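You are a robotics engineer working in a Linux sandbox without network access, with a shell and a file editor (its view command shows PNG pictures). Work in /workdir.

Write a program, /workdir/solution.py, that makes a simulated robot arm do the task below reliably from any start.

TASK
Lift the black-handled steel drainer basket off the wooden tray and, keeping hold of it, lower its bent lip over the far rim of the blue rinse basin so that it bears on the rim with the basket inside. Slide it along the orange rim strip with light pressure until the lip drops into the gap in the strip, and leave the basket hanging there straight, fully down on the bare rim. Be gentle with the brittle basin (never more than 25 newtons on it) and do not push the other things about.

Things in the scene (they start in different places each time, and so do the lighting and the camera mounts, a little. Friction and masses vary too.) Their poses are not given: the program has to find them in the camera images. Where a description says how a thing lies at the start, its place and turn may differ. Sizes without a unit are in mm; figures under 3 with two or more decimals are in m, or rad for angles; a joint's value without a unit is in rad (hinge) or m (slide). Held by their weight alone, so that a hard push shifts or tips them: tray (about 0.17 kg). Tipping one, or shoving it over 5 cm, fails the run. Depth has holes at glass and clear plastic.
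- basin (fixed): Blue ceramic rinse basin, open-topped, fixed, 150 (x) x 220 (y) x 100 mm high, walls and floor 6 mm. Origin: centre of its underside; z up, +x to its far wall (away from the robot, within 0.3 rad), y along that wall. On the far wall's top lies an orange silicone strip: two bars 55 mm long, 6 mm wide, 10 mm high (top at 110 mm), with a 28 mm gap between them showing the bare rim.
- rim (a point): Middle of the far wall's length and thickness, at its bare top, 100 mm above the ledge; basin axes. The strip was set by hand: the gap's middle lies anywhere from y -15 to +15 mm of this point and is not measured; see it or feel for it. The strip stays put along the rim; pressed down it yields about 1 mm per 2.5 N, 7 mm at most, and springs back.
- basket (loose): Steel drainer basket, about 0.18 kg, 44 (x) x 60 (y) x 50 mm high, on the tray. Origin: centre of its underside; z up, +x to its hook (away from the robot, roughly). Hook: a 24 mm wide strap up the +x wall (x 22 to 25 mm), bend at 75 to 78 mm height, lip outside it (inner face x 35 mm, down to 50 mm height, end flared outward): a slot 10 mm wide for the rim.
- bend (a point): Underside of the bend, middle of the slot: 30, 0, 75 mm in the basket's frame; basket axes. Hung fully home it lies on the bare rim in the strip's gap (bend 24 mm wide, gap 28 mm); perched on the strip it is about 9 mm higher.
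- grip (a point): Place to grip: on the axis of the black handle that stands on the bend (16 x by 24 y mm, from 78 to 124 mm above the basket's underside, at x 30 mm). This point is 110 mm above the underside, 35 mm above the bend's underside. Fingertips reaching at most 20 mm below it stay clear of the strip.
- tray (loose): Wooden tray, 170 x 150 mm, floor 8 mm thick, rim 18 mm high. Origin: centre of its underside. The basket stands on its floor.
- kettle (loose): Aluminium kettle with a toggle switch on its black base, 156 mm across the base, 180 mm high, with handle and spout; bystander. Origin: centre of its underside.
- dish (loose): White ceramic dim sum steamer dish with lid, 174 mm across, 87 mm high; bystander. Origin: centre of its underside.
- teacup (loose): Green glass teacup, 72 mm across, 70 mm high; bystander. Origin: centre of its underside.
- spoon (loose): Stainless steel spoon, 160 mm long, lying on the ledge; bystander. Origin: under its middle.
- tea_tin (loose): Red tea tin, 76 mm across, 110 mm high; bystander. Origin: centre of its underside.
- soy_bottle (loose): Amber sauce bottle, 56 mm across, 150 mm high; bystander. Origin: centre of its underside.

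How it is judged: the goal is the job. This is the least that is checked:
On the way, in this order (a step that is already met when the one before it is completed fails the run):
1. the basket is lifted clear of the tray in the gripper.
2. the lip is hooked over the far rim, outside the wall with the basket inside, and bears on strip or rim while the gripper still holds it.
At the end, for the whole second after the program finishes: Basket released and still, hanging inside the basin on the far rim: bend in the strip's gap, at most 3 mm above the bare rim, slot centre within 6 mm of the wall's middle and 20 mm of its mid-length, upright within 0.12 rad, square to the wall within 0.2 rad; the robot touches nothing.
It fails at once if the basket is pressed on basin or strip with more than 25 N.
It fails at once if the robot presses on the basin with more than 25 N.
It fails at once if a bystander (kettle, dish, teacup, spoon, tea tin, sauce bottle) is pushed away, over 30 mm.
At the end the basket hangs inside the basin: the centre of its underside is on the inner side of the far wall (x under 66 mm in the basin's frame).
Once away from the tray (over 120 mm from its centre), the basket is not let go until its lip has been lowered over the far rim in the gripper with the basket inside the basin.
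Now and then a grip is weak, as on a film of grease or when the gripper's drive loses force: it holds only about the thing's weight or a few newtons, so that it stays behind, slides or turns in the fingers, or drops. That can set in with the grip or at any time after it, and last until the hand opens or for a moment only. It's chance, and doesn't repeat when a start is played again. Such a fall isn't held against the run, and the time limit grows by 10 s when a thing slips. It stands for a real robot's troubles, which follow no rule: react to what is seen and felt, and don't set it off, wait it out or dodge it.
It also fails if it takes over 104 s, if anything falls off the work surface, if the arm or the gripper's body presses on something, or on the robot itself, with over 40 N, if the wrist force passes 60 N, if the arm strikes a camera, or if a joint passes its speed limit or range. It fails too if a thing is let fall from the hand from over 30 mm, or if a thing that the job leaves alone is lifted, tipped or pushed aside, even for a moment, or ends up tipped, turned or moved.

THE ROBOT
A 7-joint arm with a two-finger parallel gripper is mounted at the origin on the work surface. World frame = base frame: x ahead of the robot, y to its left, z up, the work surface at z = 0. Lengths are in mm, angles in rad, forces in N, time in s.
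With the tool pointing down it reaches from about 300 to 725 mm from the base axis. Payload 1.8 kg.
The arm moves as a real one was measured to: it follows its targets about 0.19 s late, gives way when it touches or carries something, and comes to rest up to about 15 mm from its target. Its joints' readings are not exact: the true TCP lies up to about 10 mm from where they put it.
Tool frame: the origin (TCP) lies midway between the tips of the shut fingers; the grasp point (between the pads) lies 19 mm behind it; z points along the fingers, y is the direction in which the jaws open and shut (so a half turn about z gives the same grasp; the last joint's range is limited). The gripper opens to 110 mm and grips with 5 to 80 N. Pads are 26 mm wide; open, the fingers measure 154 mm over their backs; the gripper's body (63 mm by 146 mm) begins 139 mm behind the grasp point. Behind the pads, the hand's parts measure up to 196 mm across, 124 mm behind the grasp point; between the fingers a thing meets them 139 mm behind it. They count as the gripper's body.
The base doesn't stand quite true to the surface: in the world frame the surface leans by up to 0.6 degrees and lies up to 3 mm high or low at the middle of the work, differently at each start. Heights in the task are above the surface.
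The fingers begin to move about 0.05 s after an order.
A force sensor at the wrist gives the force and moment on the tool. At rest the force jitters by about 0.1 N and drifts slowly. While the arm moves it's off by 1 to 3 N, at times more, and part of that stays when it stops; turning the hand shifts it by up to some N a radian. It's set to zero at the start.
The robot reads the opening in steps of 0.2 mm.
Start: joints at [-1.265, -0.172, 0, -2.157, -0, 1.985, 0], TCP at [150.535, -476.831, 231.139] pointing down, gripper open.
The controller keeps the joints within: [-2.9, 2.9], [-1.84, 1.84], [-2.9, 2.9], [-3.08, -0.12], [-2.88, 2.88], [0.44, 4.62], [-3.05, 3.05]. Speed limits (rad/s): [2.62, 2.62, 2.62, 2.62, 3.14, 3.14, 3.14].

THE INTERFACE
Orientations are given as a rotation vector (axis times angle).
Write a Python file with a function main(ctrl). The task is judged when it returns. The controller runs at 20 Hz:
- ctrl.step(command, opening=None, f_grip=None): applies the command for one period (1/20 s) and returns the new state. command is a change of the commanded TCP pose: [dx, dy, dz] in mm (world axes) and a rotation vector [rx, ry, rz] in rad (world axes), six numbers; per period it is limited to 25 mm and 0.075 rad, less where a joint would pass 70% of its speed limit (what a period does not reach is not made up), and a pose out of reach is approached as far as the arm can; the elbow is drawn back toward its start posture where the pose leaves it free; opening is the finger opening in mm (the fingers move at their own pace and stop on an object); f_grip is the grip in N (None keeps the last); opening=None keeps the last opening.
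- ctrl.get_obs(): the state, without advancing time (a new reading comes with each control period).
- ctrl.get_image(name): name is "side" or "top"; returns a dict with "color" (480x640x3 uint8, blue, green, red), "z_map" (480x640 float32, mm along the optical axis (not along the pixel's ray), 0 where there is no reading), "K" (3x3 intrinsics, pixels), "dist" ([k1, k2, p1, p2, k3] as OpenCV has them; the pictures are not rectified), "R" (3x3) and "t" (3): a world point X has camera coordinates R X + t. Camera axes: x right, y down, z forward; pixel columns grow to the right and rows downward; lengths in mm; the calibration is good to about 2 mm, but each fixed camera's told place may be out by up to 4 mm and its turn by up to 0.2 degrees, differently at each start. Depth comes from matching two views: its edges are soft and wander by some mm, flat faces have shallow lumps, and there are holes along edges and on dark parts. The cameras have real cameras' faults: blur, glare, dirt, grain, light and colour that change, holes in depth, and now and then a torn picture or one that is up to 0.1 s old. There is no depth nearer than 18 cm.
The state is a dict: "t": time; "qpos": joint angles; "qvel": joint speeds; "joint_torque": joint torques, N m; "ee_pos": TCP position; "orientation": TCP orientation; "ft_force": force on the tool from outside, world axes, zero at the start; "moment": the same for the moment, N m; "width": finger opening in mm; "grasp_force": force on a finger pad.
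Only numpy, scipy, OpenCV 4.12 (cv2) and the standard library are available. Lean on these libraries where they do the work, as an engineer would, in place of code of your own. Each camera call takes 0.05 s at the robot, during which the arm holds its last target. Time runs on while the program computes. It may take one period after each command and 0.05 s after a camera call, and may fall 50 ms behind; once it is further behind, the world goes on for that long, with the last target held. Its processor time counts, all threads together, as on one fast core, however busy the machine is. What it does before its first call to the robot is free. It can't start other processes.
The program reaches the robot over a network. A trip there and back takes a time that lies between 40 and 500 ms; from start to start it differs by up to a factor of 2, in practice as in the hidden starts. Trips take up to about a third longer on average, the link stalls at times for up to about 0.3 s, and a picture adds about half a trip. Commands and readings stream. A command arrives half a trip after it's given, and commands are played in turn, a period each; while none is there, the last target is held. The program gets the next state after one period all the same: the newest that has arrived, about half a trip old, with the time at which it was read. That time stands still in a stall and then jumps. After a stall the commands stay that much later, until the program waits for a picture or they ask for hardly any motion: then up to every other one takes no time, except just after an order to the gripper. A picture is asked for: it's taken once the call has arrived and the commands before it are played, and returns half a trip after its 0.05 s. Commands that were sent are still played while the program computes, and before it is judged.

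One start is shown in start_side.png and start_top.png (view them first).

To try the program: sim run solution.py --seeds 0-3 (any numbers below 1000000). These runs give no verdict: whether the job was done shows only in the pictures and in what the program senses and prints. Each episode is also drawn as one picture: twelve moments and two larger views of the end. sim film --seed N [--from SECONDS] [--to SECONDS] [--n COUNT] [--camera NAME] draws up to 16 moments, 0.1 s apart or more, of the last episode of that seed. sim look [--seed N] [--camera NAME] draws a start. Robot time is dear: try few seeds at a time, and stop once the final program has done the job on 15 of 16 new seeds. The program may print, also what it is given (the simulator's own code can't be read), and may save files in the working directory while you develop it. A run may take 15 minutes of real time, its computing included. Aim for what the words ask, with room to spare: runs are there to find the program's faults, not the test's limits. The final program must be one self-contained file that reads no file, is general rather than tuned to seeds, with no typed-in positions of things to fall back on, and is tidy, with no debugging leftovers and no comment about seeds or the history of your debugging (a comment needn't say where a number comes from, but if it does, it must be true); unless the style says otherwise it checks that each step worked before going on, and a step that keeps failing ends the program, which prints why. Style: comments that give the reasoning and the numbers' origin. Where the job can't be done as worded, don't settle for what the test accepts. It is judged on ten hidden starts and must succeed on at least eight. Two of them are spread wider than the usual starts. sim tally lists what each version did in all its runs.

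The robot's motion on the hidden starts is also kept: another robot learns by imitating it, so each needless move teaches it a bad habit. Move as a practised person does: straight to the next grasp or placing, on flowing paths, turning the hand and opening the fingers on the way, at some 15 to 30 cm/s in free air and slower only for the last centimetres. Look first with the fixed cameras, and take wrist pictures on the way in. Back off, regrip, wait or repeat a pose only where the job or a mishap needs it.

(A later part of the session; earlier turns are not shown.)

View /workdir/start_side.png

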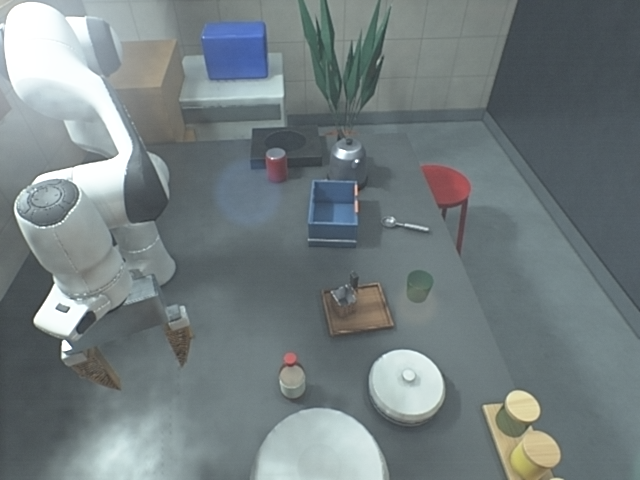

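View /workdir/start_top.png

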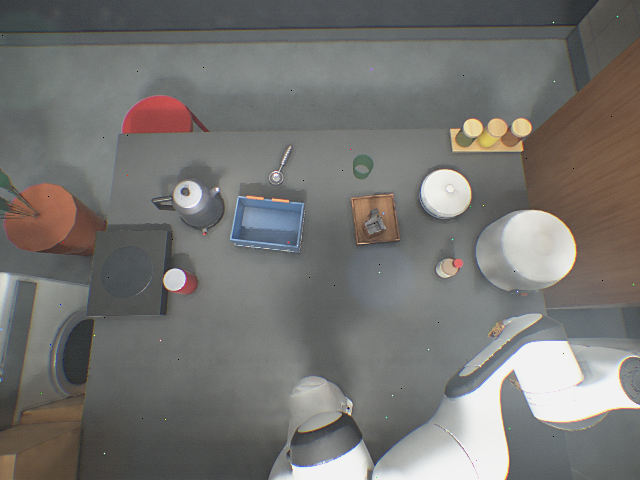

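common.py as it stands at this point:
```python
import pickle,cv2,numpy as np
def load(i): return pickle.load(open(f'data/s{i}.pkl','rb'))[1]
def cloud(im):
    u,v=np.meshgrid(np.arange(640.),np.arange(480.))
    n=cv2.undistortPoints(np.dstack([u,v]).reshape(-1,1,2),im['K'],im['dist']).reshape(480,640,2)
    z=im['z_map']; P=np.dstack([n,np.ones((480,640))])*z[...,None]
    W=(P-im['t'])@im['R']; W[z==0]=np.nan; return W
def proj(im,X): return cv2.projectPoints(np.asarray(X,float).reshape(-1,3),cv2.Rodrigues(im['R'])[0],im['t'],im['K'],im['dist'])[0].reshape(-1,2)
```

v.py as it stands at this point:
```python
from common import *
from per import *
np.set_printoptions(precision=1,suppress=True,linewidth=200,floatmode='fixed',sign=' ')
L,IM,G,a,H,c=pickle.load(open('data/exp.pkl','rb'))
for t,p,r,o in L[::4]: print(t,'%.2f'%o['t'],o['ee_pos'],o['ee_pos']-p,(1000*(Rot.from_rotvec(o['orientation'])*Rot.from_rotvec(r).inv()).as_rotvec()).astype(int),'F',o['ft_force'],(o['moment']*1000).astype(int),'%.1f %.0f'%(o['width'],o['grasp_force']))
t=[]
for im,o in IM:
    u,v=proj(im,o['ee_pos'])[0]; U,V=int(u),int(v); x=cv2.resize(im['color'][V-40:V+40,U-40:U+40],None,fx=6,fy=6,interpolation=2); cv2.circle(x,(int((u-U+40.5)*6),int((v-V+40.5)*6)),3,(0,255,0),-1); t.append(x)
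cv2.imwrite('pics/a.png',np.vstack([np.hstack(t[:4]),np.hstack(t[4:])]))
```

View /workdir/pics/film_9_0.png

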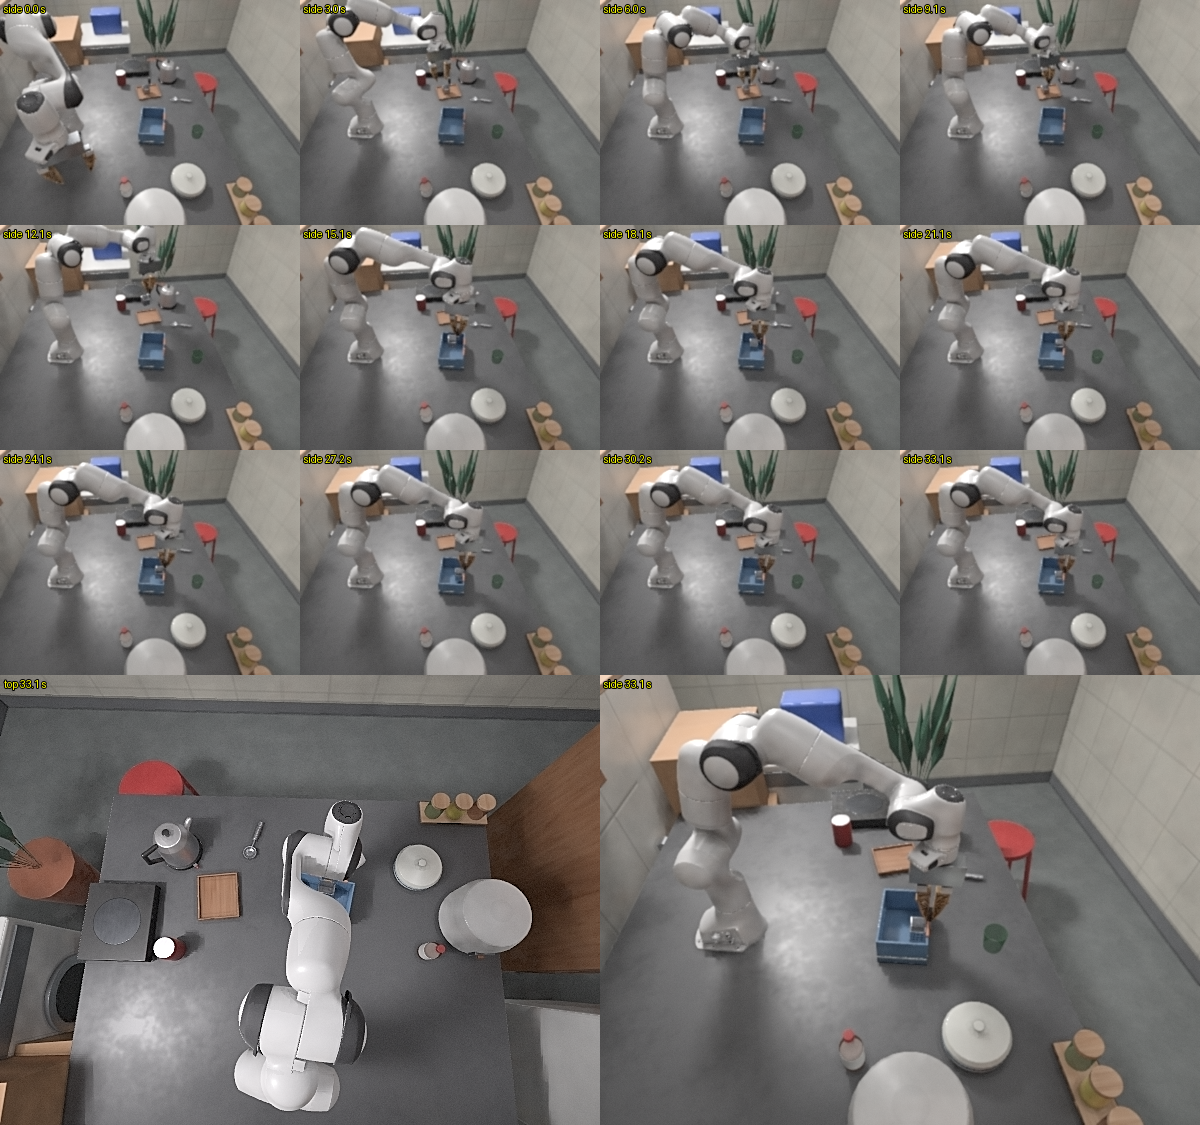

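```bash
cd /workdir; cat > solution.py <<'E'
"""Hang the drainer basket on the far rim of the rinse basin, in the strip's gap.

The fixed cameras (about 3 mm a pixel) and the arm (true TCP up to 10 mm off) are good
enough for the grasp, but not for a slot and a gap that each leave 2 mm of play. So the
last part is done by touch: the strap is brought against the inside of the far wall, which
puts the rim under the slot; the bend is lowered onto the strip beside the gap; and it is
slid along under light pressure until it drops.

The jaws shut along the basket's x axis. The basket's weight hangs off-centre along that
axis, so it is carried by the pads' faces and cannot swing the basket in the fingers.

Units are mm, rad, N and s. Sizes of things are those of the task description.
"""
from collections import deque, namedtuple

import cv2
import numpy as np
from scipy import ndimage
from scipy.optimize import least_squares
from scipy.spatial import cKDTree
from scipy.spatial.transform import Rotation as Rot

DT = 0.05
UP = np.array([0.0, 0.0, 1.0])

# Shapes, as boxes (x0, x1, y0, y1, z0, z1). The basket's 2 mm walls are a guess.
BASKET = np.array([(-22, -20, -30, 30, 0, 50), (20, 22, -30, 30, 0, 50),
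                   (-22, 22, -30, -28, 0, 50), (-22, 22, 28, 30, 0, 50),
                   (-22, 22, -30, 30, 0, 2), (22, 25, -12, 12, 0, 75),
                   (35, 38, -12, 12, 50, 75), (22, 38, -12, 12, 75, 124)], float)
BASIN = np.array([(-75, -69, -110, 110, 0, 100), (69, 75, -110, 110, 0, 100),
                  (-75, 75, -110, -104, 0, 100), (-75, 75, 104, 110, 0, 100)], float)
BEND = np.array([30.0, 0.0, 75.0])
TIPS = np.array([30.0, 0.0, 90.0])  # fingertips in the basket's frame: 20 below the grip point
RIM_X, RIM_Z, STRIP_HEIGHT = 72.0, 100.0, 10.0

OPENING = 56.0     # 20 mm each side of the handle, for the arm's and the cameras' errors
GRIP = 40.0        # over twenty times the basket's weight
EMPTY = 8.0        # the handle reads about 14 mm; below this nothing is between the pads
CRUISE = 280.0     # speed in free air
LANDING = 13.0     # the bend lands this far beside the gap, so the way to slide is known
HOVER = np.array([-22.0, 0.0, 52.0])  # bend from the rim: body inside, lip 17 mm over the strip
PRESS = 4.0        # on the strip: sinks it by 1.6 mm, and is far below the basin's 25 N
LEAN = 0.7         # on the wall: keeps the strap flush, so the basket hangs straight
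TRIES = 4

# Measured on this arm by pressing the basket on the basin, and rounded.
STIFFNESS = np.array([0.5, 0.3, 0.7])  # N/mm across the wall, along it and vertically
LEVER = 0.35                           # N m at the wrist for each N sideways on the hook


class Mishap(Exception):
    """A step did not work; the message says why."""


class Pose(namedtuple("Pose", "pos yaw roll", defaults=[0.0])):
    """A thing's origin, its turn about the vertical and its lean about its own x axis."""

    @property
    def axes(self):
        return Rot.from_euler("xz", [self.roll, self.yaw]).as_matrix()

    def world(self, points):
        return np.asarray(points) @ self.axes.T + self.pos

    def local(self, points):
        return (points - self.pos) @ self.axes


def wrap(angle):
    return (angle + np.pi) % (2 * np.pi) - np.pi


# ---------------------------------------------------------------------------- seeing

class Camera:
    """A fixed camera and its latest picture, as points in the world."""

    def __init__(self, name):
        self.name = name
        self.rays = None
        self.plane = None

    def load(self, image):
        if self.rays is None:
            pixels = np.mgrid[:480, :640][::-1].reshape(2, -1).T.astype(np.float32)
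            flat = cv2.undistortPoints(pixels[:, None].copy(), image["K"], image["dist"])[:, 0]
            self.rays = (np.c_[flat, np.ones(len(flat))] @ image["R"]).astype(np.float32)
            self.eye = (-image["R"].T @ image["t"]).astype(np.float32)
        depth = image["z_map"].ravel()
        points = self.eye + self.rays * depth[:, None]
        x, y, z = points.T
        # What lies ahead of the base, out to a little beyond the arm's 725 mm reach.
        self.pixels = np.flatnonzero((depth > 0) & (x > 200) & (x * x + y * y < 850 ** 2) & (z > -25))
        self.points = points[self.pixels].astype(float)
        self.color = image["color"]
        if self.plane is None:
            low = self.points[self.points[:, 2] < 20][::20]
            terms = np.c_[low[:, :2], np.ones(len(low))]
            self.plane = least_squares(lambda p: terms @ p - low[:, 2], [0, 0, np.median(low[:, 2])],
                                       loss="cauchy", f_scale=2.5, x_scale="jac").x
        self.heights = self.points[:, 2] - self.floor(self.points)

    def floor(self, points):
        """World z of the (leaning) work surface under the points."""
        return points[..., :2] @ self.plane[:2] + self.plane[2]

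    def shift(self, offset):
        """Correct the camera's told place, for the pictures to come."""
        self.eye += offset
        self.plane[2] += offset[2]


def visible_surface(shape, eye, spacing):
    """Samples of the faces seen from `eye`. With hidden faces left in, a fit could settle
    on the wrong side of a thin wall."""
    low, high = shape[:, 0::2], shape[:, 1::2]
    faces = []
    for lo, hi in zip(low, high):
        for axis in np.flatnonzero((eye < lo) | (eye > hi)):
            ticks = [np.linspace(a, b, int((b - a) / spacing) + 1) for a, b in zip(lo, hi)]
            ticks[axis] = [np.clip(eye[axis], lo[axis], hi[axis])]
            faces.append(np.stack(np.meshgrid(*ticks), -1).reshape(-1, 3))
    samples = np.vstack(faces)
    ray = eye - samples
    a, b = (low[:, None] - samples) / ray, (high[:, None] - samples) / ray
    enter, leave = np.minimum(a, b).max(2), np.maximum(a, b).min(2)
    return samples[~(leave > np.maximum(enter, 0) + 1e-4).any(0)]


def fit(shape, spacing, camera, points, guess, free):
    """Fit the `free` ones of (x, y, z, yaw, roll) to depth points. Returns the pose, the
    share of points within 5 mm (the depth's scatter) of it, and the visible surface."""
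    surface = visible_surface(shape, guess.local(camera.eye), spacing)
    tree = cKDTree(surface)
    scale = np.array([1, 1, 1, 0.02, 0.02])

    def pose(change):
        p = np.r_[guess.pos, guess.yaw, guess.roll]
        p[free] += change * scale[free]
        return Pose(p[:3], p[3], p[4])

    result = least_squares(lambda change: tree.query(pose(change).local(points))[0],
                           np.zeros(len(free)), loss="soft_l1", f_scale=2, x_scale=5,
                           ftol=1e-4, max_nfev=15)
    return pose(result.x), np.mean(result.fun < 5), surface


def clusters(points, cell):
    """Split points into groups that touch on a ground grid."""
    if not len(points):
        return []
    index = tuple(((points[:, :2] - points[:, :2].min(0)) // cell).astype(int).T)
    grid = np.zeros([i.max() + 1 for i in index], bool)
    grid[index] = True
    labels, count = ndimage.label(grid, np.ones((3, 3)))
    labels = labels[index]
    return [points[labels == k] for k in range(1, count + 1)]


def find_basin(camera):
    """The basin is the largest blue thing of its height."""
    b, g, r = cv2.GaussianBlur(camera.color, (0, 0), 1.2).reshape(-1, 3)[camera.pixels].T.astype(float)
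    blue = (b - r) / (b + g + r + 1)
    blue -= np.median(blue)  # the surface is grey, so its tint is the light's
    walls = max(clusters(camera.points[(blue > 0.07) & (camera.heights > 30) & (camera.heights < 105)], 8),
                key=len, default=[])
    if len(walls) < 200:
        raise Mishap("the blue basin is not in sight")
    centre, _, angle = cv2.minAreaRect(walls[:, :2].astype(np.float32))
    basin = Pose(np.r_[centre, camera.floor(np.array(centre))], wrap(4 * np.radians(angle)) / 4)
    basin, share, _ = fit(BASIN, 3, camera, walls[::len(walls) // 200], basin, [0, 1, 3])
    if share < 0.6:
        raise Mishap("the blue thing in sight does not have the basin's shape")
    return basin


def find_gap(camera, basin):
    """Middle of the gap on the bare rim, with the wall's direction. This uses colour alone,
    cast onto the strip's known height, as the edges in depth wander by some mm."""
    level = RIM_Z + 0.7 * STRIP_HEIGHT  # both the top and the inner side of the bars show
    reach = (basin.pos[2] + level - camera.eye[2]) / camera.rays[:, 2:]
    x, y, _ = basin.local(camera.eye + camera.rays * reach).T
    near = (abs(x - RIM_X) < 14) & (abs(y) < 100)
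    x, y = x[near], y[near]
    b, _, r = camera.color.reshape(-1, 3)[near].T.astype(float)
    orange = np.clip((r - b - 15) / 50, 0, 1)
    # Two 55 mm bars, centred 41.5 mm either side of the gap, with edges a pixel soft.
    middles = np.arange(-24, 24, 0.25)
    bars = np.clip((27.5 - abs(abs(y - middles[:, None]) - 41.5)) / 3, -1, 1)
    best = np.argmax(bars @ orange)
    weight = orange * (bars[best] > 0)
    if min(weight[y < middles[best]].sum(), weight[y > middles[best]].sum()) < 8:
        raise Mishap("the two orange bars are not in sight")
    line = np.polyfit(y, x, 1, w=np.sqrt(weight))
    return Pose(basin.world([np.polyval(line, middles[best]), middles[best], RIM_Z]),
                basin.yaw - np.arctan(line[0]))


def loose_points(camera, basin):
    """Points higher than the tray's rim that are not of the basin's walls or the strip."""
    points = camera.points[(camera.heights > 26) & (camera.heights < 220)]
    x, y, z = basin.local(points).T
    on_wall = (abs(np.maximum(abs(x) - 72, abs(y) - 107)) < 9) & (z < RIM_Z + STRIP_HEIGHT + 6)
    return points[~on_wall]


def fit_basket(camera, points, guess, held=False):
    """Refine a guess of the basket's pose. The score, from 0 to 1, is high when the points
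    lie on the shape and also cover it. A held basket may lean, and its handle is hidden."""
    top, free = (62, [0, 1, 2, 4]) if held else (132, [0, 1, 2, 3])
    for margin in (18, 8):
        x, y, z = guess.local(points).T
        own = points[(abs(x - 8) < 30 + margin) & (abs(y) < 30 + margin) & (z > -margin) & (z < top)]
        if len(own) < 60:
            return guess, 0.0
        guess, share, surface = fit(BASKET, 2, camera, own, guess, free)
    upper = guess.world(surface[(surface[:, 2] > 30) & (surface[:, 2] < top)][::4])
    return guess, share * np.mean(cKDTree(own).query(upper)[0] < 7)


def find_basket(camera, basin):
    """The upright basket, wherever it stands or hangs: try each slim thing that ends at the
    handle's height (124 mm on the surface, 159 mm perched on the strip)."""
    points = loose_points(camera, basin)
    found = []
    for handle in clusters(points[points[:, 2] - camera.floor(points) > 104], 5):
        tip = np.r_[np.median(handle[:, :2], 0), np.percentile(handle[:, 2], 90)]
        if len(handle) < 8 or np.ptp(handle[:, :2], axis=0).max() > 55 or tip[2] - camera.floor(tip) > 172:
            continue
        around = points - tip
        body = around[(np.hypot(*around[:, :2].T) < 65) & (abs(around[:, 2] + 85) < 18)]
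        if len(body) < 30:
            continue
        yaw = np.arctan2(-body[:, 1].mean(), -body[:, 0].mean())
        found.append(fit_basket(camera, points, Pose(Pose(tip, yaw).world([-30, 0, -124]), yaw)))
    basket, score = max(found, key=lambda f: f[1], default=(None, 0))
    if score < 0.55:
        raise Mishap("no upright basket is in sight")
    return basket


# ---------------------------------------------------------------------------- moving

class Arm:
    """Streams goals (x, y, z, yaw, tilt about x, tilt about y) to the soft, late arm."""

    DOWN = Rot.from_rotvec([np.pi, 0, 0])

    def __init__(self, ctrl):
        self.ctrl = ctrl
        self.obs = ctrl.get_obs()
        self.goal = np.zeros(6)
        self.goal = self.sent = self.pose
        self.sag = np.zeros(6)  # how far the arm rests from its target
        self.history = deque([(self.goal, self.sent)] * 30, maxlen=30)
        self.forces = deque(maxlen=3)
        self.trips = []
        self.holding = False

    @property
    def pose(self):
        yaw, *tilt = (Rot.from_rotvec(self.obs["orientation"]) * self.DOWN.inv()).as_euler("zxy")
        return np.r_[self.obs["ee_pos"], self.goal[3] + wrap(yaw - self.goal[3]), tilt]

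    @property
    def delay(self):
        """Periods from a command to its reading: a trip over the network and the arm's 0.19 s."""
        return round((np.clip(min(self.trips), 0.04, 0.5) + 0.19) / DT) + 1

    @property
    def force(self):
        """Force on the tool. Its sideways part is taken from the moment, which drifts far less."""
        return np.mean(self.forces, 0)

    def picture(self, name):
        asked = self.obs["t"]
        image = self.ctrl.get_image(name)
        self.obs = self.ctrl.get_obs()
        if asked > 0:  # a picture takes one and a half trips and a period
            self.trips.append((self.obs["t"] - asked - DT) / 1.5)
        self.history.extend([self.history[-1]] * int((self.obs["t"] - asked) / DT))
        return image

    def step(self, goal, free=False, opening=None):
        """One period. In `free` air the sag is learnt and made up for; in contact it is kept."""
        if free:
            # The delay is only roughly known, so a coordinate tells little while it moves.
            travel = (self.history[2 - self.delay][0] - self.history[-4 - self.delay][0]) \
                / [5, 5, 5, 0.02, 0.02, 0.02]
            gain = 0.2 / (1 + travel ** 2 + 0.02 * travel[:3] @ travel[:3])
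            self.sag += gain * (self.pose - self.history[-self.delay][1] - self.sag)
        self.goal = np.array(goal, float)
        target = self.goal - self.sag
        turn = Rot.from_euler("zxy", target[3:]) * Rot.from_euler("zxy", self.sent[3:]).inv()
        self.obs = self.ctrl.step(np.r_[(target - self.sent)[:3], turn.as_rotvec()],
                                  opening=opening, f_grip=None if opening is None else GRIP)
        self.sent = target
        self.history.append((self.goal, target))
        moment = self.obs["moment"]
        self.forces.append([-moment[1] / LEVER, moment[0] / LEVER, self.obs["ft_force"][2]])
        if self.holding and self.obs["width"] < EMPTY:
            self.holding = False
            self.brake()
            raise Mishap("the basket slipped out of the fingers")

    def brake(self):
        pace = self.history[-1][0] - self.history[-2][0]
        for share in (0.75, 0.5, 0.25):
            self.step(self.goal + share * pace)

    def travel(self, places, angles=None, opening=None, gentle=True):
        """One flowing move through `places` with rounded corners, turning on the way. A
        `gentle` move ends slowly and gives up if it comes down on something."""
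        start = self.goal
        corners = np.vstack([start[:3], places])
        path, u = [corners[:1]], np.linspace(0, 1, 20)[:, None]
        for before, corner, after in zip(corners, corners[1:], corners[2:]):
            a, b = ((p - corner) * min(0.5, 90 / (np.linalg.norm(p - corner) + 1e-6)) for p in (before, after))
            path.append(corner + (1 - u) ** 2 * a + u ** 2 * b)
        path = np.vstack(path + [corners[-1:]])
        along = np.r_[0, np.cumsum(np.linalg.norm(np.diff(path, axis=0), axis=1))]
        turn = np.zeros(3) if angles is None else angles - start[3:]
        done, speed, unloaded = 0.0, 0.0, self.obs["ft_force"][2]
        while done < along[-1]:
            left = along[-1] - done
            # 600 mm/s^2 at most; gently, the last 20 mm take about half a second.
            speed = min(CRUISE, speed + 600 * DT, np.sqrt(2 * 600 * left),
                        20 + 2.2 * left if gentle else CRUISE)
            done = min(along[-1], done + speed * DT)
            share = min(1, done / (0.85 * along[-1]))
            self.step(np.r_[[np.interp(done, along, c) for c in path.T],
                            start[3:] + turn * share ** 2 * (3 - 2 * share)], True, opening)
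            opening = None
            if gentle and left < 60 and self.force[2] - unloaded > 7:  # twice the error in motion
                raise Mishap("the hand came down on something")

    def settle(self, tolerance):
        for _ in range(25):
            if np.linalg.norm((self.pose - self.goal)[:3]) < tolerance:
                return
            self.step(self.goal, free=True)

    def fingers(self, opening):
        """Move the fingers at 80 mm/s, so that the first to touch does not knock the basket."""
        width = self.obs["width"]
        for w in np.linspace(width, opening, int(abs(opening - width) / (80 * DT)) + 2)[1:]:
            self.step(self.goal, opening=w)


class Touch:
    """Moves the held basket by feel. Places and forces are in the gap's frame."""

    def __init__(self, arm, gap, tcp_to_bend):
        self.arm, self.gap, self.tcp_to_bend = arm, gap, tcp_to_bend
        self.zero = arm.force

    @property
    def bend(self):
        return self.gap.local(self.arm.pose[:3] + self.tcp_to_bend)

    @property
    def aim(self):
        """Where the bend is being sent."""
        return self.gap.local(self.arm.goal[:3] + self.tcp_to_bend)

    @property
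    def push(self):
        """Force of the basket on the basin."""
        return (self.zero - self.arm.force) @ self.gap.axes

    def step(self, speed=(0, 0, 0), push=(None, None, None)):
        """One period: hold `push` on the axes that give one, and move the others at `speed`.
        The force felt now answers the goal of one delay ago, so it is that goal which is
        corrected; this keeps the late loop from overshooting."""
        arm, axes, push = self.arm, self.gap.axes, np.array(push, float)
        under_way = (arm.goal - arm.history[-arm.delay][0])[:3] @ axes
        correction = np.clip(0.3 * ((push - self.push) / STIFFNESS - under_way), -2.5, 2.5)
        move = np.where(np.isnan(push), np.multiply(speed, DT), correction)
        arm.step(arm.goal + np.r_[axes @ move, 0, 0, 0])
        if np.linalg.norm(self.push) > 15:  # leaves room for the delay below the 25 N limit
            raise Mishap("the basket jammed on the basin")


def periods(seconds):
    return range(round(seconds / DT))


# ---------------------------------------------------------------------------- the job

class Job:
    def __init__(self, ctrl):
        self.arm = Arm(ctrl)
        self.top, self.side = Camera("top"), Camera("side")
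        self.basin = self.gap = None
        self.tcp_to_bend = None  # in world axes, with the basket square to the wall
        self.quarter = None      # hand's yaw less the basket's
        self.way = None          # direction of the slide along the wall, +1 or -1

    def look(self, camera, find, tries=3):
        """Glare and holes in depth change from picture to picture, so a miss earns another."""
        for left in reversed(range(tries)):
            camera.load(self.arm.picture(camera.name))
            try:
                return find(camera)
            except Mishap:
                if not left:
                    raise

    def see_basket(self, camera):
        return find_basket(camera, self.basin)

    def survey(self):
        """Find basin, gap and basket. All come from the top camera, so that its own error
        drops out of the way from handle to gap; the side camera is tied in at the basket."""
        def everything(camera):
            self.basin = find_basin(camera)
            return find_gap(camera, self.basin), self.see_basket(camera)

        gap, basket = self.look(self.top, everything, tries=5)
        try:
            second = self.look(self.side, self.see_basket)
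        except Mishap:
            second = basket
        if np.linalg.norm(second.pos - basket.pos) > 20:  # more than both cameras can be out
            second = basket
        half = (second.world(BEND) - basket.world(BEND)) / 2
        self.top.shift(half)
        self.side.shift(-half)
        self.basin = Pose(self.basin.pos + half, gap.yaw)
        self.gap = Pose(gap.pos + half, gap.yaw)
        yaw = basket.yaw + wrap(second.yaw - basket.yaw) / 3  # the view from above counts double
        return Pose(Pose(basket.world(BEND) + half, yaw).world(-BEND), yaw)

    def highest(self, start, end, radius):
        """World z of the tallest thing within `radius` of a straight way. Nothing in the scene
        is over 180 mm high, so points well above that are the robot's own."""
        points = self.top.points[(self.top.heights > 30) & (self.top.heights < 195)]
        line, offset = (end - start)[:2], (points - start)[:, :2]
        share = np.clip(offset @ line / (line @ line + 1e-6), 0, 1)
        near = np.linalg.norm(offset - share[:, None] * line, axis=1) < radius
        near &= np.linalg.norm(offset, axis=1) > 35  # not the handle that is being lifted
        return points[near, 2].max(initial=0)

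    def grasp(self, basket):
        arm, tips = self.arm, basket.world(TIPS)
        # Of the two equal grasps take the nearer one that leaves the last joint (roughly the
        # bearing less the hand's yaw) well inside its 3.05 rad.
        bearing = np.arctan2(tips[1], tips[0])
        self.quarter = min((q for q in (-np.pi / 2, np.pi / 2) if abs(bearing - basket.yaw - q) < 2.8),
                           key=lambda q: abs(basket.yaw + q - arm.goal[3]))
        here = arm.goal[:3]
        above = np.r_[tips[:2], max(min(here[2], tips[2] + 120), self.highest(here, tips, 60) + 35)]
        places = [above, tips]
        middle = (here + above) / 2
        if np.hypot(*middle[:2]) < 380:  # swing round the base, clear of the 300 mm inner reach
            places.insert(0, np.r_[middle[:2] * 380 / np.hypot(*middle[:2]), middle[2]])
        arm.travel(places, [basket.yaw + self.quarter, 0, 0], OPENING)
        arm.settle(4)
        arm.fingers(0)
        for _ in periods(1):
            if arm.obs["grasp_force"] > GRIP / 2:
                break
            arm.step(arm.goal)
        if not EMPTY < arm.obs["width"] < 22:
            raise Mishap(f"the fingers shut to {arm.obs['width']:.0f} mm, not on the 16 mm handle")
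        arm.holding = True
        # The jaws centre the handle along x; along y and z it is held where it stood.
        offset = BEND - basket.local(arm.pose[:3])
        self.tcp_to_bend = self.gap.axes @ (offset * [0, 1, 1])

    def carry(self):
        """Lift, cross and dip into the basin in one arc, on the near side of the gap."""
        arm, here = self.arm, self.arm.goal[:3]
        self.way = -1 if self.gap.local(here)[1] > 0 else 1
        hover = self.gap.world(HOVER - [0, self.way * LANDING, 0]) - self.tcp_to_bend
        # 35 mm to spare under the basket: that is as far as it can slide and still be held.
        level = max(self.highest(here, hover, 60), self.gap.pos[2] + STRIP_HEIGHT) - STRIP_HEIGHT + 35 + TIPS[2]
        arm.travel([np.r_[here[:2], level], np.r_[hover[:2], level], hover],
                   [self.gap.yaw + self.quarter, 0, 0])

    def see_held(self, camera):
        """The basket in the fingers, allowing for its having slid down or up in them."""
        points = loose_points(camera, self.basin)
        bend = Pose(self.arm.pose[:3] + self.tcp_to_bend, self.gap.yaw)
        found = []
        for slid in (0, 22, -18):
            found.append(fit_basket(camera, points, Pose(bend.world(-BEND - slid * UP), bend.yaw), held=True))
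            if found[-1][1] > 0.7:
                break
        basket, score = max(found, key=lambda f: f[1])
        if score < 0.4:
            raise Mishap("the basket is not to be seen in the fingers")
        return basket

    def check_hold(self):
        """A slide in the fingers cannot be felt, and would put the lip on the wrong side of the
        wall: look once before hooking. Small differences are the camera's, and are ignored."""
        arm = self.arm
        for _ in range(2):
            basket = self.look(self.side, self.see_held)
            seen = basket.world(BEND) - arm.pose[:3]
            if abs(seen[2] - self.tcp_to_bend[2]) < 8 and abs(basket.roll) < 0.2:
                return
        print("the basket has shifted in the fingers; making up for it")
        roll = basket.roll if abs(basket.roll) > 0.12 else 0.0
        right = Rot.from_rotvec(-roll * self.gap.axes[:, 0])
        self.tcp_to_bend = right.apply(seen)
        angles = (right * Rot.from_euler("zxy", arm.goal[3:])).as_euler("zxy")
        goal = np.r_[self.gap.world(HOVER - [0, self.way * LANDING, 0]) - self.tcp_to_bend, angles]
        start = arm.goal
        for share in np.linspace(0, 1, 20):
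            arm.step(start + (goal - start) * share ** 2 * (3 - 2 * share), free=True)
        arm.settle(2)

    def meet_wall(self, touch):
        """Go outward until the strap touches the wall: the rim is then under the slot."""
        for n in periods(3):
            touch.step(speed=(min(8 * (n + 1), 35 if touch.aim[0] < -6 else 18), 0, 0))
            if n < 4:  # these readings are from before the arm set off
                touch.zero = self.arm.force
            elif touch.push[0] > LEAN:
                return
        raise Mishap("the basket did not meet the far wall")

    def lower(self, touch):
        """Run down the wall, briskly at first, until the bend bears on the strip."""
        for n in periods(5):
            if touch.aim[2] > STRIP_HEIGHT and touch.push[2] > -PRESS:
                speed = min(10 * (n + 1), 50, 15 + 2 * (touch.aim[2] - STRIP_HEIGHT))
                touch.step(speed=(0, 0, -speed), push=(LEAN, None, None))
                continue
            touch.step(push=(LEAN, None, -PRESS - 1))
            if touch.push[2] < -0.75 * PRESS and touch.bend[2] < STRIP_HEIGHT + 9:
                return
            if touch.bend[2] < -8:
                break
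        raise Mishap("the bend did not come to bear on the strip")

    def slide(self, touch):
        """Slide until the bend drops, or is stopped by a bar's end because it is down already.
        Should it run past the gap, come back more slowly."""
        for way, speed in ((self.way, 18), (-self.way, 10)):
            levels = deque(maxlen=15)
            for _ in periods(7):
                touch.step(speed=(0, way * speed, 0), push=(LEAN, None, -PRESS))
                levels.append(touch.bend[2])
                # The strip gives under 2 mm at this pressure, and rubs with less than twice it.
                if max(levels) - levels[-1] > 4 or way * touch.push[1] > 2 * PRESS:
                    return
                if way * touch.bend[1] > LANDING + 3:
                    break
        raise Mishap("the bend did not drop into the gap")

    def seat(self, touch):
        """Press home and take the side load off, or the soft arm would spring aside on release."""
        levels = deque(maxlen=5)
        for _ in periods(3):
            touch.step(push=(LEAN / 2, 0, -0.75 * PRESS))
            levels.append(touch.bend[2])
            if touch.bend[2] < -10:
                break
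            if len(levels) == 5 and np.ptp(levels) < 0.4 and touch.push[2] < -1.8 and abs(touch.push[1]) < 0.8:
                return
        raise Mishap("the bend did not come to rest on the rim")

    def on_rim(self, basket):
        x, _, z = self.gap.local(basket.world(BEND))
        return abs(x) < 9 and -8 < z < STRIP_HEIGHT + 9

    def hang(self):
        """Hook the held basket on; it is only fit to be let go when this returns."""
        for left in reversed(range(3)):
            try:
                self.carry()
                self.check_hold()
                touch = Touch(self.arm, self.gap, self.tcp_to_bend)
                for stage in (self.meet_wall, self.lower, self.slide, self.seat):
                    stage(touch)
                return
            except Mishap as mishap:
                if not self.arm.holding or not left:
                    raise
                print(f"{mishap}; looking at it")
                # Once hooked it hangs by itself, and a fresh grip is the cure for a weak one.
                if self.on_rim(self.look(self.side, self.see_held)):
                    return

    def let_go(self):
        """Open, and rise until the fingertips are well over the handle."""
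        self.arm.holding = False
        self.arm.fingers(36)
        self.arm.travel([self.arm.goal[:3] + 85 * UP], opening=OPENING, gentle=False)
        self.arm.settle(20)

    def find_again(self):
        """Find the basket after letting go or losing it. The basin's wall can hide it from the
        side; only then does the arm swing out of the top camera's way."""
        try:
            return self.look(self.side, self.see_basket), self.side
        except Mishap:
            x, y = self.arm.goal[:2]
            bearing = np.arctan2(y, x) - 0.8
            self.arm.travel([[400 * np.cos(bearing), 400 * np.sin(bearing), 260]], gentle=False)
            self.arm.settle(20)
            return self.look(self.top, self.see_basket), self.top

    def is_home(self, basket, camera):
        """Perched on the strip it would hang 9 mm higher. One picture settles a clear case;
        a doubtful one takes the median of five."""
        if not self.on_rim(basket):
            return False
        bends = [self.gap.local(basket.world(BEND))]
        if bends[0][2] > 3.5 or abs(bends[0][1]) > 10:
            bends += [self.gap.local(self.look(camera, self.see_basket).world(BEND)) for _ in range(4)]
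        _, y, z = np.median(bends, 0)
        return z < 5.5 and abs(y) < 14

    def run(self):
        arm, basket = self.arm, self.survey()
        for _ in range(TRIES):
            hung = False
            try:
                self.grasp(basket)
                self.hang()
                hung = True
            except Mishap as mishap:
                if arm.holding:
                    raise
                print(f"{mishap}; looking for the basket")
            if hung or arm.goal[2] < self.gap.pos[2] + 70:
                self.let_go()
            basket, camera = self.find_again()
            if hung and self.is_home(basket, camera):
                return
        raise Mishap(f"the basket is not in the gap after {TRIES} tries")


def main(ctrl):
    cv2.setNumThreads(1)
    try:
        Job(ctrl).run()
        print("done: the basket hangs in the gap")
    except Mishap as mishap:
        print(f"stopped: {mishap}")
E
cat > v.py <<'E'
from common import *
import solution as S, time
np.set_printoptions(precision=2,suppress=True,linewidth=200)
fb=S.fit_basket; sc=[]
def f(*a,**k):
    r=fb(*a,**k); sc.append(round(float(r[1]),2)); return r
S.fit_basket=f
for i in range(8):
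    D=load(i); print(i)
    for n in D:
        for im in D[n]:
            t=time.process_time();c=S.Camera(n);c.load(im); sc.clear();t1=time.process_time()
            if n=='top': B=S.find_basin(c); g=S.find_gap(c,B); print(B.pos,'%.3f'%B.yaw,g.pos,'%.3f'%g.yaw,end=' ')
            t2=time.process_time()
            try: b=S.find_basket(c,B); print(n,b.world(S.BEND),'%.2f z %.1f'%(b.yaw,b.pos[2]-c.floor(b.pos)),sc,np.diff([t,t1,t2,time.process_time()]))
            except S.Mishap as e: print(e,sc)
E
OMP_NUM_THREADS=1 python3 v.py
```

```text
0
[515.46 -88.9    4.46] -0.184 [ 583.05 -115.71  104.46] -0.195 top [539.45 295.69  87.08] 0.23 z 5.5 [0.17, 0.08, 0.78] [0.09 0.06 0.26]
[516.06 -87.02   4.39] -0.200 [ 583.03 -115.89  104.39] -0.195 top [539.38 296.73  88.43] 0.27 z 6.9 [0.12, 0.78] [0.07 0.06 0.13]
[515.85 -87.08   4.33] -0.194 [ 583.08 -115.8   104.33] -0.195 top [539.19 295.71  83.28] 0.23 z 1.8 [0.07, 0.77] [0.06 0.05 0.12]
side [537.73 295.26  80.76] 0.32 z 2.2 [0.13, 0.58] [0.06 0.   0.13]
side [535.1  296.15  80.15] 0.34 z 1.3 [0.14, 0.64] [0.06 0.   0.14]
side [538.35 293.24  85.07] 0.26 z 6.5 [0.15, 0.57] [0.07 0.   0.17]
1
[456.89 246.85  -2.7 ] 0.370 [520.68 280.41  97.3 ] 0.369 top [503.65 -63.45  72.74] 0.03 z 1.5 [0.07, 0.74] [0.07 0.05 0.12]
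[456.81 247.62  -3.1 ] 0.372 [520.83 280.39  96.9 ] 0.369 no upright basket is in sight [0.07, 0.53]
[457.21 247.51  -2.74] 0.375 [520.74 280.28  97.26] 0.369 top [502.49 -64.42  75.61] 0.03 z 4.6 [0.07, 0.67] [0.06 0.06 0.12]
side [505.08 -67.28  83.31] 0.11 z 7.4 [0.11, 0.57] [0.06 0.   0.19]
side [504.2  -67.74  75.45] 0.09 z -0.4 [0.11, 0.59] [0.06 0.   0.16]
side [503.89 -65.63  79.21] 0.15 z 3.2 [0.14, 0.63] [0.07 0.   0.17]
2
[ 558.79 -219.19    0.28] -0.138 [ 630.53 -223.82  100.28] -0.149 top [626.47 130.42  81.78] -0.25 z 4.1 [0.08, 0.71] [0.06 0.06 0.13]
[ 558.37 -219.33    0.31] -0.137 [ 630.53 -223.71  100.31] -0.150 top [624.81 130.61  82.79] -0.28 z 4.6 [0.14, 0.73] [0.06 0.06 0.27]
[ 558.35 -220.26    0.35] -0.143 [ 630.35 -224.04  100.35] -0.149 top [624.25 129.1   80.6 ] -0.28 z 2.6 [0.28, 0.1, 0.13, 0.78] [0.06 0.06 0.44]
side [627.55 134.4   74.28] -0.21 z -1.8 [0.12, 0.52, 0.58] [0.06 0.   0.26]
side [627.06 133.58  77.84] -0.26 z 1.9 [0.12, 0.6] [0.06 0.   0.18]
side [626.57 133.06  80.05] -0.27 z 4.3 [0.14, 0.56] [0.06 0.   0.19]
3
[574.81 142.4    1.08] 0.150 [645.23 154.07 101.08] 0.156 top [ 613.97 -206.28   83.37] -0.13 z 7.2 [0.65] [0.06 0.06 0.05]
[574.06 142.51   0.97] 0.154 [645.28 154.11 100.97] 0.156 top [ 613.99 -205.21   79.66] -0.12 z 3.7 [0.11, 0.77] [0.07 0.06 0.16]
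[573.4  142.45   1.  ] 0.165 [645.29 153.89 101.  ] 0.156 top [ 614.42 -207.31   85.77] -0.13 z 9.7 [0.63] [0.08 0.06 0.07]
side [ 618.54 -199.05   76.55] -0.08 z 4.6 [0.12, 0.14, 0.72] [0.07 0.   0.27]
side [ 618.83 -197.95   77.75] -0.07 z 5.9 [0.13, 0.14, 0.7] [0.06 0.   0.22]
side [ 619.4  -198.03   78.33] -0.07 z 6.6 [0.12, 0.66] [0.07 0.   0.17]
4
[ 532.05 -243.14   -0.21] -0.145 [ 604.07 -246.05   99.79] -0.153 top [515.88  81.69  80.8 ] -0.36 z 5.9 [0.09, 0.69] [0.07 0.06 0.11]
[ 530.86 -243.96   -0.05] -0.145 [ 604.02 -246.07   99.95] -0.151 top [516.59  81.78  81.44] -0.35 z 6.5 [0.11, 0.68] [0.07 0.05 0.12]
[ 530.9  -243.93    0.01] -0.138 [ 604.03 -245.99  100.01] -0.153 top [516.16  81.33  81.38] -0.34 z 6.5 [0.09, 0.69] [0.07 0.06 0.11]
side [512.82  80.74  84.02] -0.35 z 7.9 [0.16, 0.64] [0.06 0.   0.16]
side [513.79  79.32  83.05] -0.34 z 7.0 [0.16, 0.68] [0.05 0.   0.14]
side [513.26  79.37  80.95] -0.36 z 5.0 [0.14, 0.68] [0.05 0.   0.14]
5
[453.57 228.14   1.78] -0.041 [524.3  239.49 101.78] -0.036 top [548.99 -80.09  75.18] -0.08 z 1.3 [0.09, 0.65] [0.07 0.07 0.16]
[452.34 228.3    1.55] -0.029 [524.35 239.45 101.55] -0.036 top [548.95 -80.96  79.78] -0.14 z 6.1 [0.08, 0.6] [0.08 0.07 0.14]
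[452.67 228.82   1.66] -0.031 [524.33 239.62 101.66] -0.036 top [549.28 -80.22  81.3 ] -0.13 z 7.5 [0.61] [0.08 0.07 0.06]
side [547.8  -77.88  80.42] -0.05 z 3.1 [0.13, 0.67, 0.09] [0.07 0.   0.33]
side [547.96 -80.24  83.03] -0.11 z 5.6 [0.25, 0.14, 0.64] [0.07 0.   0.27]
side [547.74 -80.74  79.7 ] -0.11 z 2.4 [0.12, 0.63] [0.06 0.   0.16]
6
[613.87 -83.37   1.79] 0.035 [685.01 -65.39 101.79] 0.033 top [662.17 263.72  84.46] -0.30 z 7.8 [0.1, 0.71] [0.08 0.07 0.14]
[613.05 -81.49   1.75] 0.036 [685.4  -65.36 101.75] 0.029 top [660.88 263.02  79.88] -0.37 z 3.2 [0.1, 0.78] [0.06 0.06 0.12]
[613.46 -81.78   1.59] 0.021 [685.31 -65.24 101.59] 0.033 top [661.12 263.95  81.3 ] -0.30 z 4.8 [0.12, 0.8] [0.07 0.07 0.16]
no upright basket is in sight [0.11, 0.54]
no upright basket is in sight [0.13, 0.53]
side [657.94 269.06  81.45] -0.24 z 2.2 [0.12, 0.58] [0.07 0.   0.17]
7
[546.06 246.92   5.24] -0.068 [617.54 240.79 105.24] -0.064 top [596.78 -80.81  80.19] 0.36 z 2.3 [0.12, 0.77, 0.35] [0.05 0.04 0.21]
[545.81 246.9    5.4 ] -0.070 [617.51 240.91 105.4 ] -0.065 top [595.51 -82.29  81.97] 0.35 z 4.0 [0.11, 0.72, 0.42] [0.05 0.04 0.17]
[546.09 247.09   5.65] -0.067 [617.42 240.8  105.65] -0.065 top [597.64 -81.76  83.43] 0.34 z 5.3 [0.1, 0.67, 0.34] [0.06 0.05 0.16]
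side [593.18 -71.67  80.48] 0.47 z 5.2 [0.14, 0.84] [0.05 0.   0.11]
side [592.92 -72.31  82.19] 0.50 z 6.9 [0.15, 0.82] [0.05 0.   0.13]
side [593.27 -71.07  81.62] 0.49 z 6.4 [0.15, 0.81] [0.04 0.   0.1 ]
```

```bash
cd /workdir; cat > v2.py <<'E'
from common import *
import solution as S, time
from scipy.spatial import cKDTree
np.set_printoptions(precision=1,suppress=True,linewidth=200)
fb=S.fit_basket; sc=[]
def f(*a,**k):
    r=fb(*a,**k); sc.append((r,a[2])); return r
S.fit_basket=f
Z={'top':[],'side':[]};T=[]
for i in range(8):
    D=load(i)
    for n in D:
        for j,im in enumerate(D[n]):
            c=S.Camera(n);c.load(im); sc.clear()
            if n=='top': B=S.find_basin(c)
            try: S.find_basket(c,B)
            except S.Mishap: pass
            (b,s),g=max(sc,key=lambda x:x[0][1])
            if j==0: print(i,n,[(x[0][0].pos,round(x[0][0].yaw,1),round(float(x[0][1]),2)) for x in sc])
            L=b.local(c.points); h=c.heights
            m=(abs(L[:,0]-30)<14)&(abs(L[:,1])<20)&(h>90); z=np.sort(h[m])[::-1]
            m2=(abs(L[:,0]-30)<6)&(abs(L[:,1]-2)<8)&(h>110)
            Z[n].append([z[:10].mean()-132,z[3:25].mean()-132,np.median(h[m2])-132,b.pos[2]-c.floor(b.pos)-8,g.pos[2]-c.floor(b.pos)-8,len(z)])
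            if j==0 and i%2==0:
                k=(abs(L[:,:2])<50).all(1); im=np.zeros((450,600,3),'u1')
                for p,hh in zip(L[k],h[k]):
                    cv2.circle(im,(int(150+3*p[0]),int(440-3*hh)),1,(255,255,255),-1);cv2.circle(im,(int(450+3*p[1]),int(440-3*hh)),1,(255,255,255),-1)
                for q in (S.BASKET*3).astype(int).tolist():
                    cv2.rectangle(im,(150+q[0],416-q[4]),(150+q[1],416-q[5]),(0,200,0));cv2.rectangle(im,(450+q[2],416-q[4]),(450+q[3],416-q[5]),(0,200,0))
                T.append(im)
for n in Z: print(n,np.nanmean(Z[n],0),np.nanstd(Z[n],0),np.min(Z[n],0),np.max(Z[n],0))
cv2.imwrite('pics/a.png',np.vstack([np.hstack(T[0:6:2]),np.hstack(T[1:6:2])]))
E
python3 v2.py
```

View /workdir/pics/a.png

```text
0 top [(array([350.4, 378.5,  -8.2]), np.float64(2.3), 0.17), (array([ 324. , -434.1,   30.1]), np.float64(-1.3), 0.08), (array([510.3, 288.8,  12.1]), np.float64(0.2), 0.78)]
0 side [(array([ 341.7, -517.6,   24.2]), np.float64(1.7), 0.13), (array([509.2, 285.9,   5.8]), np.float64(0.3), 0.58)]
1 top [(array([ 387.8, -389. ,   18.6]), np.float64(-1.0), 0.07), (array([473.7, -64.3,  -2.3]), np.float64(0.0), 0.74)]
1 side [(array([ 417. , -472.9,   25.4]), np.float64(1.6), 0.11), (array([475.3, -70.6,   8.3]), np.float64(0.1), 0.57)]
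2 top [(array([ 385. , -472.6,   30.5]), np.float64(-2.3), 0.08), (array([597.4, 137.8,   6.8]), np.float64(-0.2), 0.71)]
2 side [(array([ 373.2, -526.9,   19.6]), np.float64(1.6), 0.12), (array([598.6, 141. ,   4.6]), np.float64(-0.2), 0.52), (array([598.2, 140.8,  -0.7]), np.float64(-0.2), 0.58)]
3 top [(array([ 584.2, -202.4,    8.4]), np.float64(-0.1), 0.65)]
3 side [(array([ 376.9, -497.5,   19.5]), np.float64(1.8), 0.12), (array([582.4, 502.1,  18.5]), np.float64(0.5), 0.14), (array([ 588.6, -196.7,    1.5]), np.float64(-0.1), 0.72)]
4 top [(array([ 342.1, -358.7,   26.2]), np.float64(-1.3), 0.09), (array([487.8,  92.2,   5.8]), np.float64(-0.4), 0.69)]
4 side [(array([ 370.8, -440. ,   27.4]), np.float64(1.8), 0.16), (array([484.7,  91.1,   9. ]), np.float64(-0.4), 0.64)]
5 top [(array([ 319.9, -385.1,   17.8]), np.float64(-1.3), 0.09), (array([519.1, -77.6,   0.2]), np.float64(-0.1), 0.65)]
5 side [(array([ 337.2, -469.8,   22.5]), np.float64(1.7), 0.13), (array([517.8, -76.5,   5.4]), np.float64(-0.0), 0.67), (array([663.5, 441.6,  87.6]), np.float64(0.3), 0.09)]
6 top [(array([ 394.4, -428.7,   25.3]), np.float64(-1.1), 0.1), (array([633.5, 272.5,   9.5]), np.float64(-0.3), 0.71)]
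6 side [(array([ 399.9, -503.9,   30. ]), np.float64(1.4), 0.11), (array([629.8, 275.6,  10.2]), np.float64(-0.3), 0.54)]
7 top [(array([ 389. , -425.6,   22.6]), np.float64(-1.3), 0.12), (array([568.7, -91.3,   5.2]), np.float64(0.4), 0.77), (array([663.4, 488.8,  28.5]), np.float64(0.6), 0.35)]
7 side [(array([ 406.9, -505. ,   21.5]), np.float64(1.8), 0.14), (array([566.5, -85.4,   5.5]), np.float64(0.5), 0.84)]
top [-1.7 -6.8 -5.5 -3.  -1.4 49.9] [1.8 1.9 2.9 2.2 1.9 5.9] [ -5.5 -11.4 -12.9  -6.7  -4.7  38. ] [ 1.6 -4.  -1.3  1.7  2.3 61. ]
side [-2.3 -7.3 -5.8 -3.8 -2.4 58.4] [ 2.2  4.   2.6  2.5  2.2 18.3] [ -7.1 -18.  -12.3  -9.8  -8.5  23. ] [ 1.2 -2.6 -1.7 -0.1  1.1 92. ]
```

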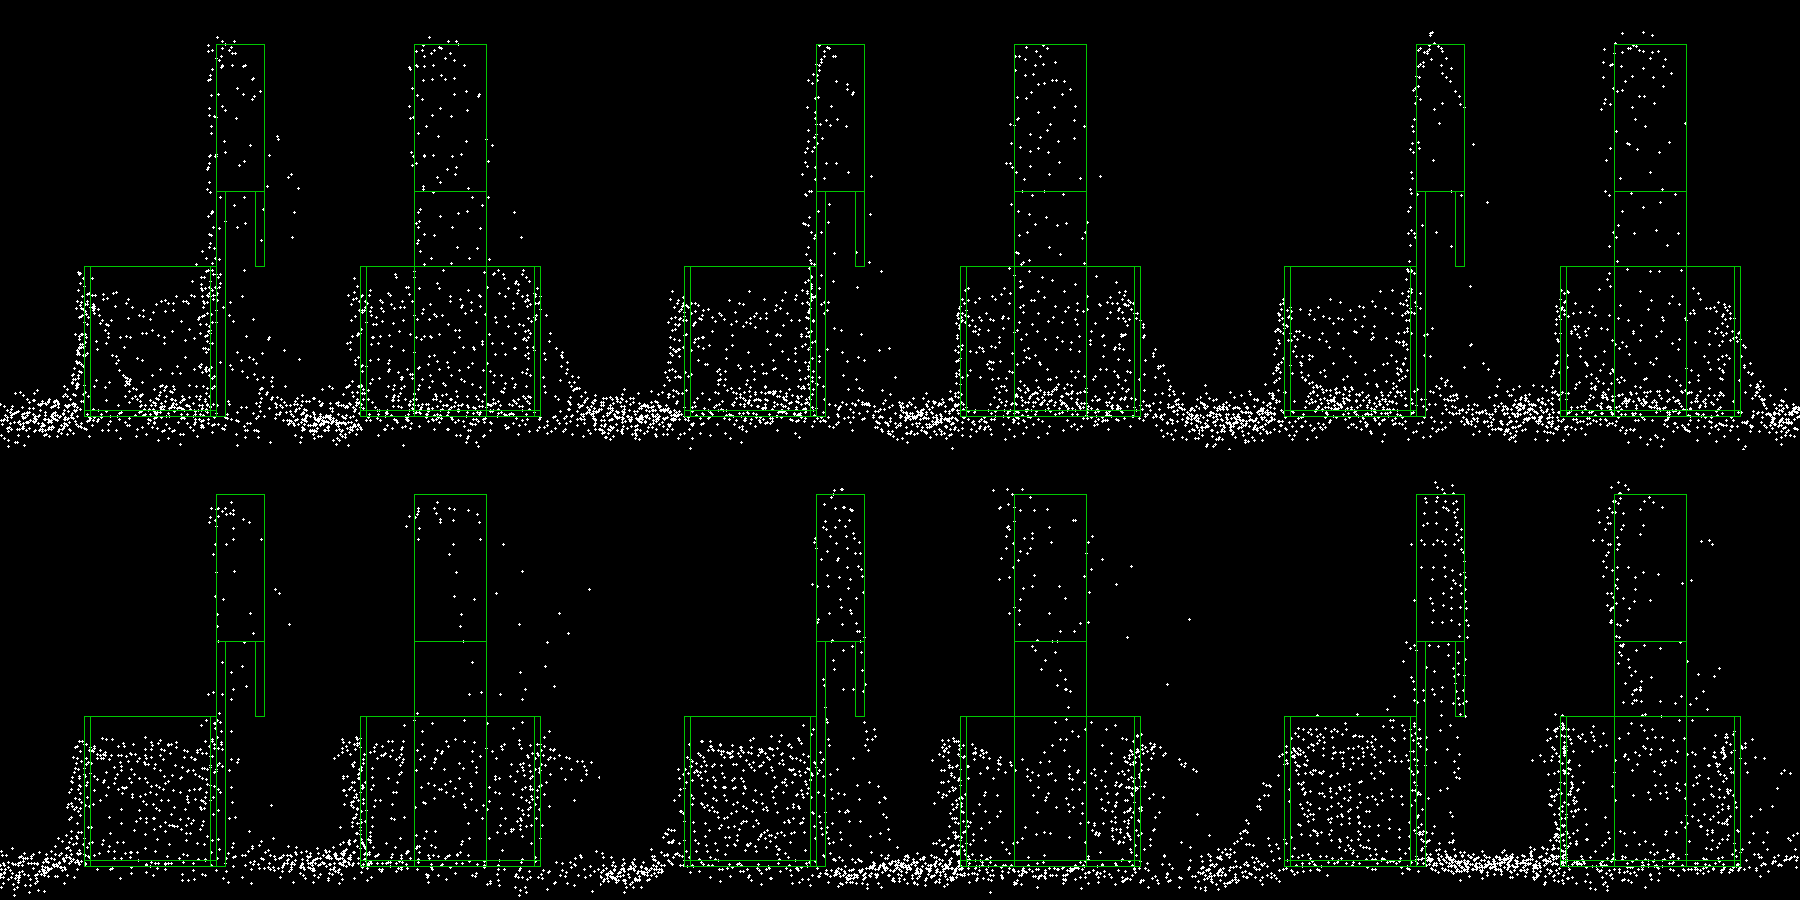

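```bash
cd /workdir; cat > v3.py <<'E'
from common import *
import solution as S, time, sys
np.set_printoptions(precision=2,suppress=True,linewidth=200)
def cast(shape,pose,eye,rays):
    inv=1/(pose.axes.T.astype('f4')@rays); o=pose.local(eye)
    a=(shape[:,0::2]-o).astype('f4')[...,None]*inv; b=(shape[:,1::2]-o).astype('f4')[...,None]*inv
    en,le=np.minimum(a,b).max(1),np.maximum(a,b).min(1)
    return np.where(en<le,en,np.inf).min(0)
data=[]
for i in range(8):
    D=load(i)
    for n in D:
        for j,im in enumerate(D[n]):
            c=S.Camera(n);c.load(im)
            if n=='top' and j==0: B=S.find_basin(c); b=S.find_basket(c,B)
            data.append((i,n,im,c,b))
def fit(im,c,g,sig,shape):
    C=proj(im,g.world([[x,y,z] for x,z in((-22,0),(-22,50),(38,0),(38,124),(22,124)) for y in(-30,30)]))
    (u0,v0),(u1,v1)=(C.min(0)-4).astype(int),(C.max(0)+5).astype(int)
    z=im['z_map'][v0:v1,u0:u1]; ok=z>0
    uv=np.mgrid[v0:v1:.5,u0:u1:.5][::-1].reshape(2,-1).T; uv=uv-np.random.default_rng(0).random(uv.shape)/2
    r=(np.c_[cv2.undistortPoints(uv[:,None].copy(),im['K'],im['dist'])[:,0],np.ones(len(uv))]@im['R']).T.astype('f4').copy()
    bg=((c.floor(g.pos)+8-c.eye[2])/r[2]).astype('f4')
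    def res(d): return (cv2.GaussianBlur(cv2.resize(d.reshape(2*(v1-v0),-1),z.shape[::-1],interpolation=cv2.INTER_AREA),(0,0),sig)-z)[ok].astype(float)
    P=lambda p:S.Pose(g.pos+p[:3],g.yaw+p[3]*.03)
    f=lambda p:res(np.minimum(bg,cast(shape,P(p),c.eye,r)))
    def jac(p):
        return np.stack([(f(p+e)-f(p-e))/2 for e in np.eye(4)],1)
    R=S.least_squares(f,np.zeros(4),jac,loss='soft_l1',f_scale=4,x_scale=5,max_nfev=12,ftol=1e-3)
    base=16*(np.sqrt(1+(res(bg)/4)**2)-1).sum()
    return P(R.x),R.cost/ok.sum(),1-R.cost/base
for wall in(2,3):
  sh=S.BASKET.copy(); sh[0,1]=-22+wall;sh[1,0]=22-wall;sh[2,3]=-30+wall;sh[3,2]=30-wall;sh[4,5]=wall
  for sig in(.6,.9,1.2):
    o={'top':[],'side':[]};t=time.process_time()
    for i,n,im,c,b in data:
        p,cost,s=fit(im,c,b,sig,sh); o[n].append([*p.world(S.BEND)[:2],p.pos[2]-c.floor(p.pos)-8,p.yaw,cost,s])
    for n in o:
        a=np.array(o[n]); print(wall,sig,n,'rep',np.sqrt(a.reshape(8,3,-1).var(1,ddof=1).mean(0))[:4],'z %.1f %.1f cost %.1f score %.2f %.2f'%(a[:,2].mean(),a[:,2].std(),a[:,4].mean(),a[:,5].mean(),a[:,5].min()),(time.process_time()-t)/48)
E
OMP_NUM_THREADS=1 python3 v3.py
```

```text
2 0.6 top rep [0.66 0.68 1.82 0.02] z -1.0 2.0 cost 11.9 score 0.75 0.68 0.040951295312500025
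2 0.6 side rep [0.47 1.17 1.08 0.03] z -0.4 1.2 cost 22.6 score 0.72 0.58 0.04096076677083332
2 0.9 top rep [0.66 0.81 2.   0.03] z -0.2 2.0 cost 11.5 score 0.75 0.69 0.041469031187500005
2 0.9 side rep [0.43 0.68 0.82 0.01] z 0.1 1.1 cost 22.0 score 0.73 0.60 0.04147684018750001
2 1.2 top rep [0.63 0.76 1.42 0.03] z 0.7 1.5 cost 12.4 score 0.73 0.67 0.03872361441666664
2 1.2 side rep [0.51 0.92 0.82 0.03] z 0.8 1.1 cost 22.9 score 0.72 0.60 0.03873062529166663
3 0.6 top rep [0.63 0.74 2.05 0.03] z -3.5 2.1 cost 11.6 score 0.75 0.68 0.02913347375000001
3 0.6 side rep [0.48 0.83 0.9  0.02] z -1.4 1.1 cost 22.4 score 0.73 0.58 0.02914004779166664
3 0.9 top rep [0.56 0.7  2.51 0.02] z -2.3 2.2 cost 11.3 score 0.76 0.69 0.03072479347916664
3 0.9 side rep [0.49 0.76 0.73 0.02] z -0.9 0.9 cost 21.8 score 0.73 0.60 0.030730900958333307
3 1.2 top rep [0.47 0.65 1.16 0.03] z -1.0 1.2 cost 12.3 score 0.74 0.67 0.04148360712500002
3 1.2 side rep [0.48 0.76 0.69 0.02] z -0.2 0.9 cost 22.8 score 0.72 0.60 0.04149270037499997
```

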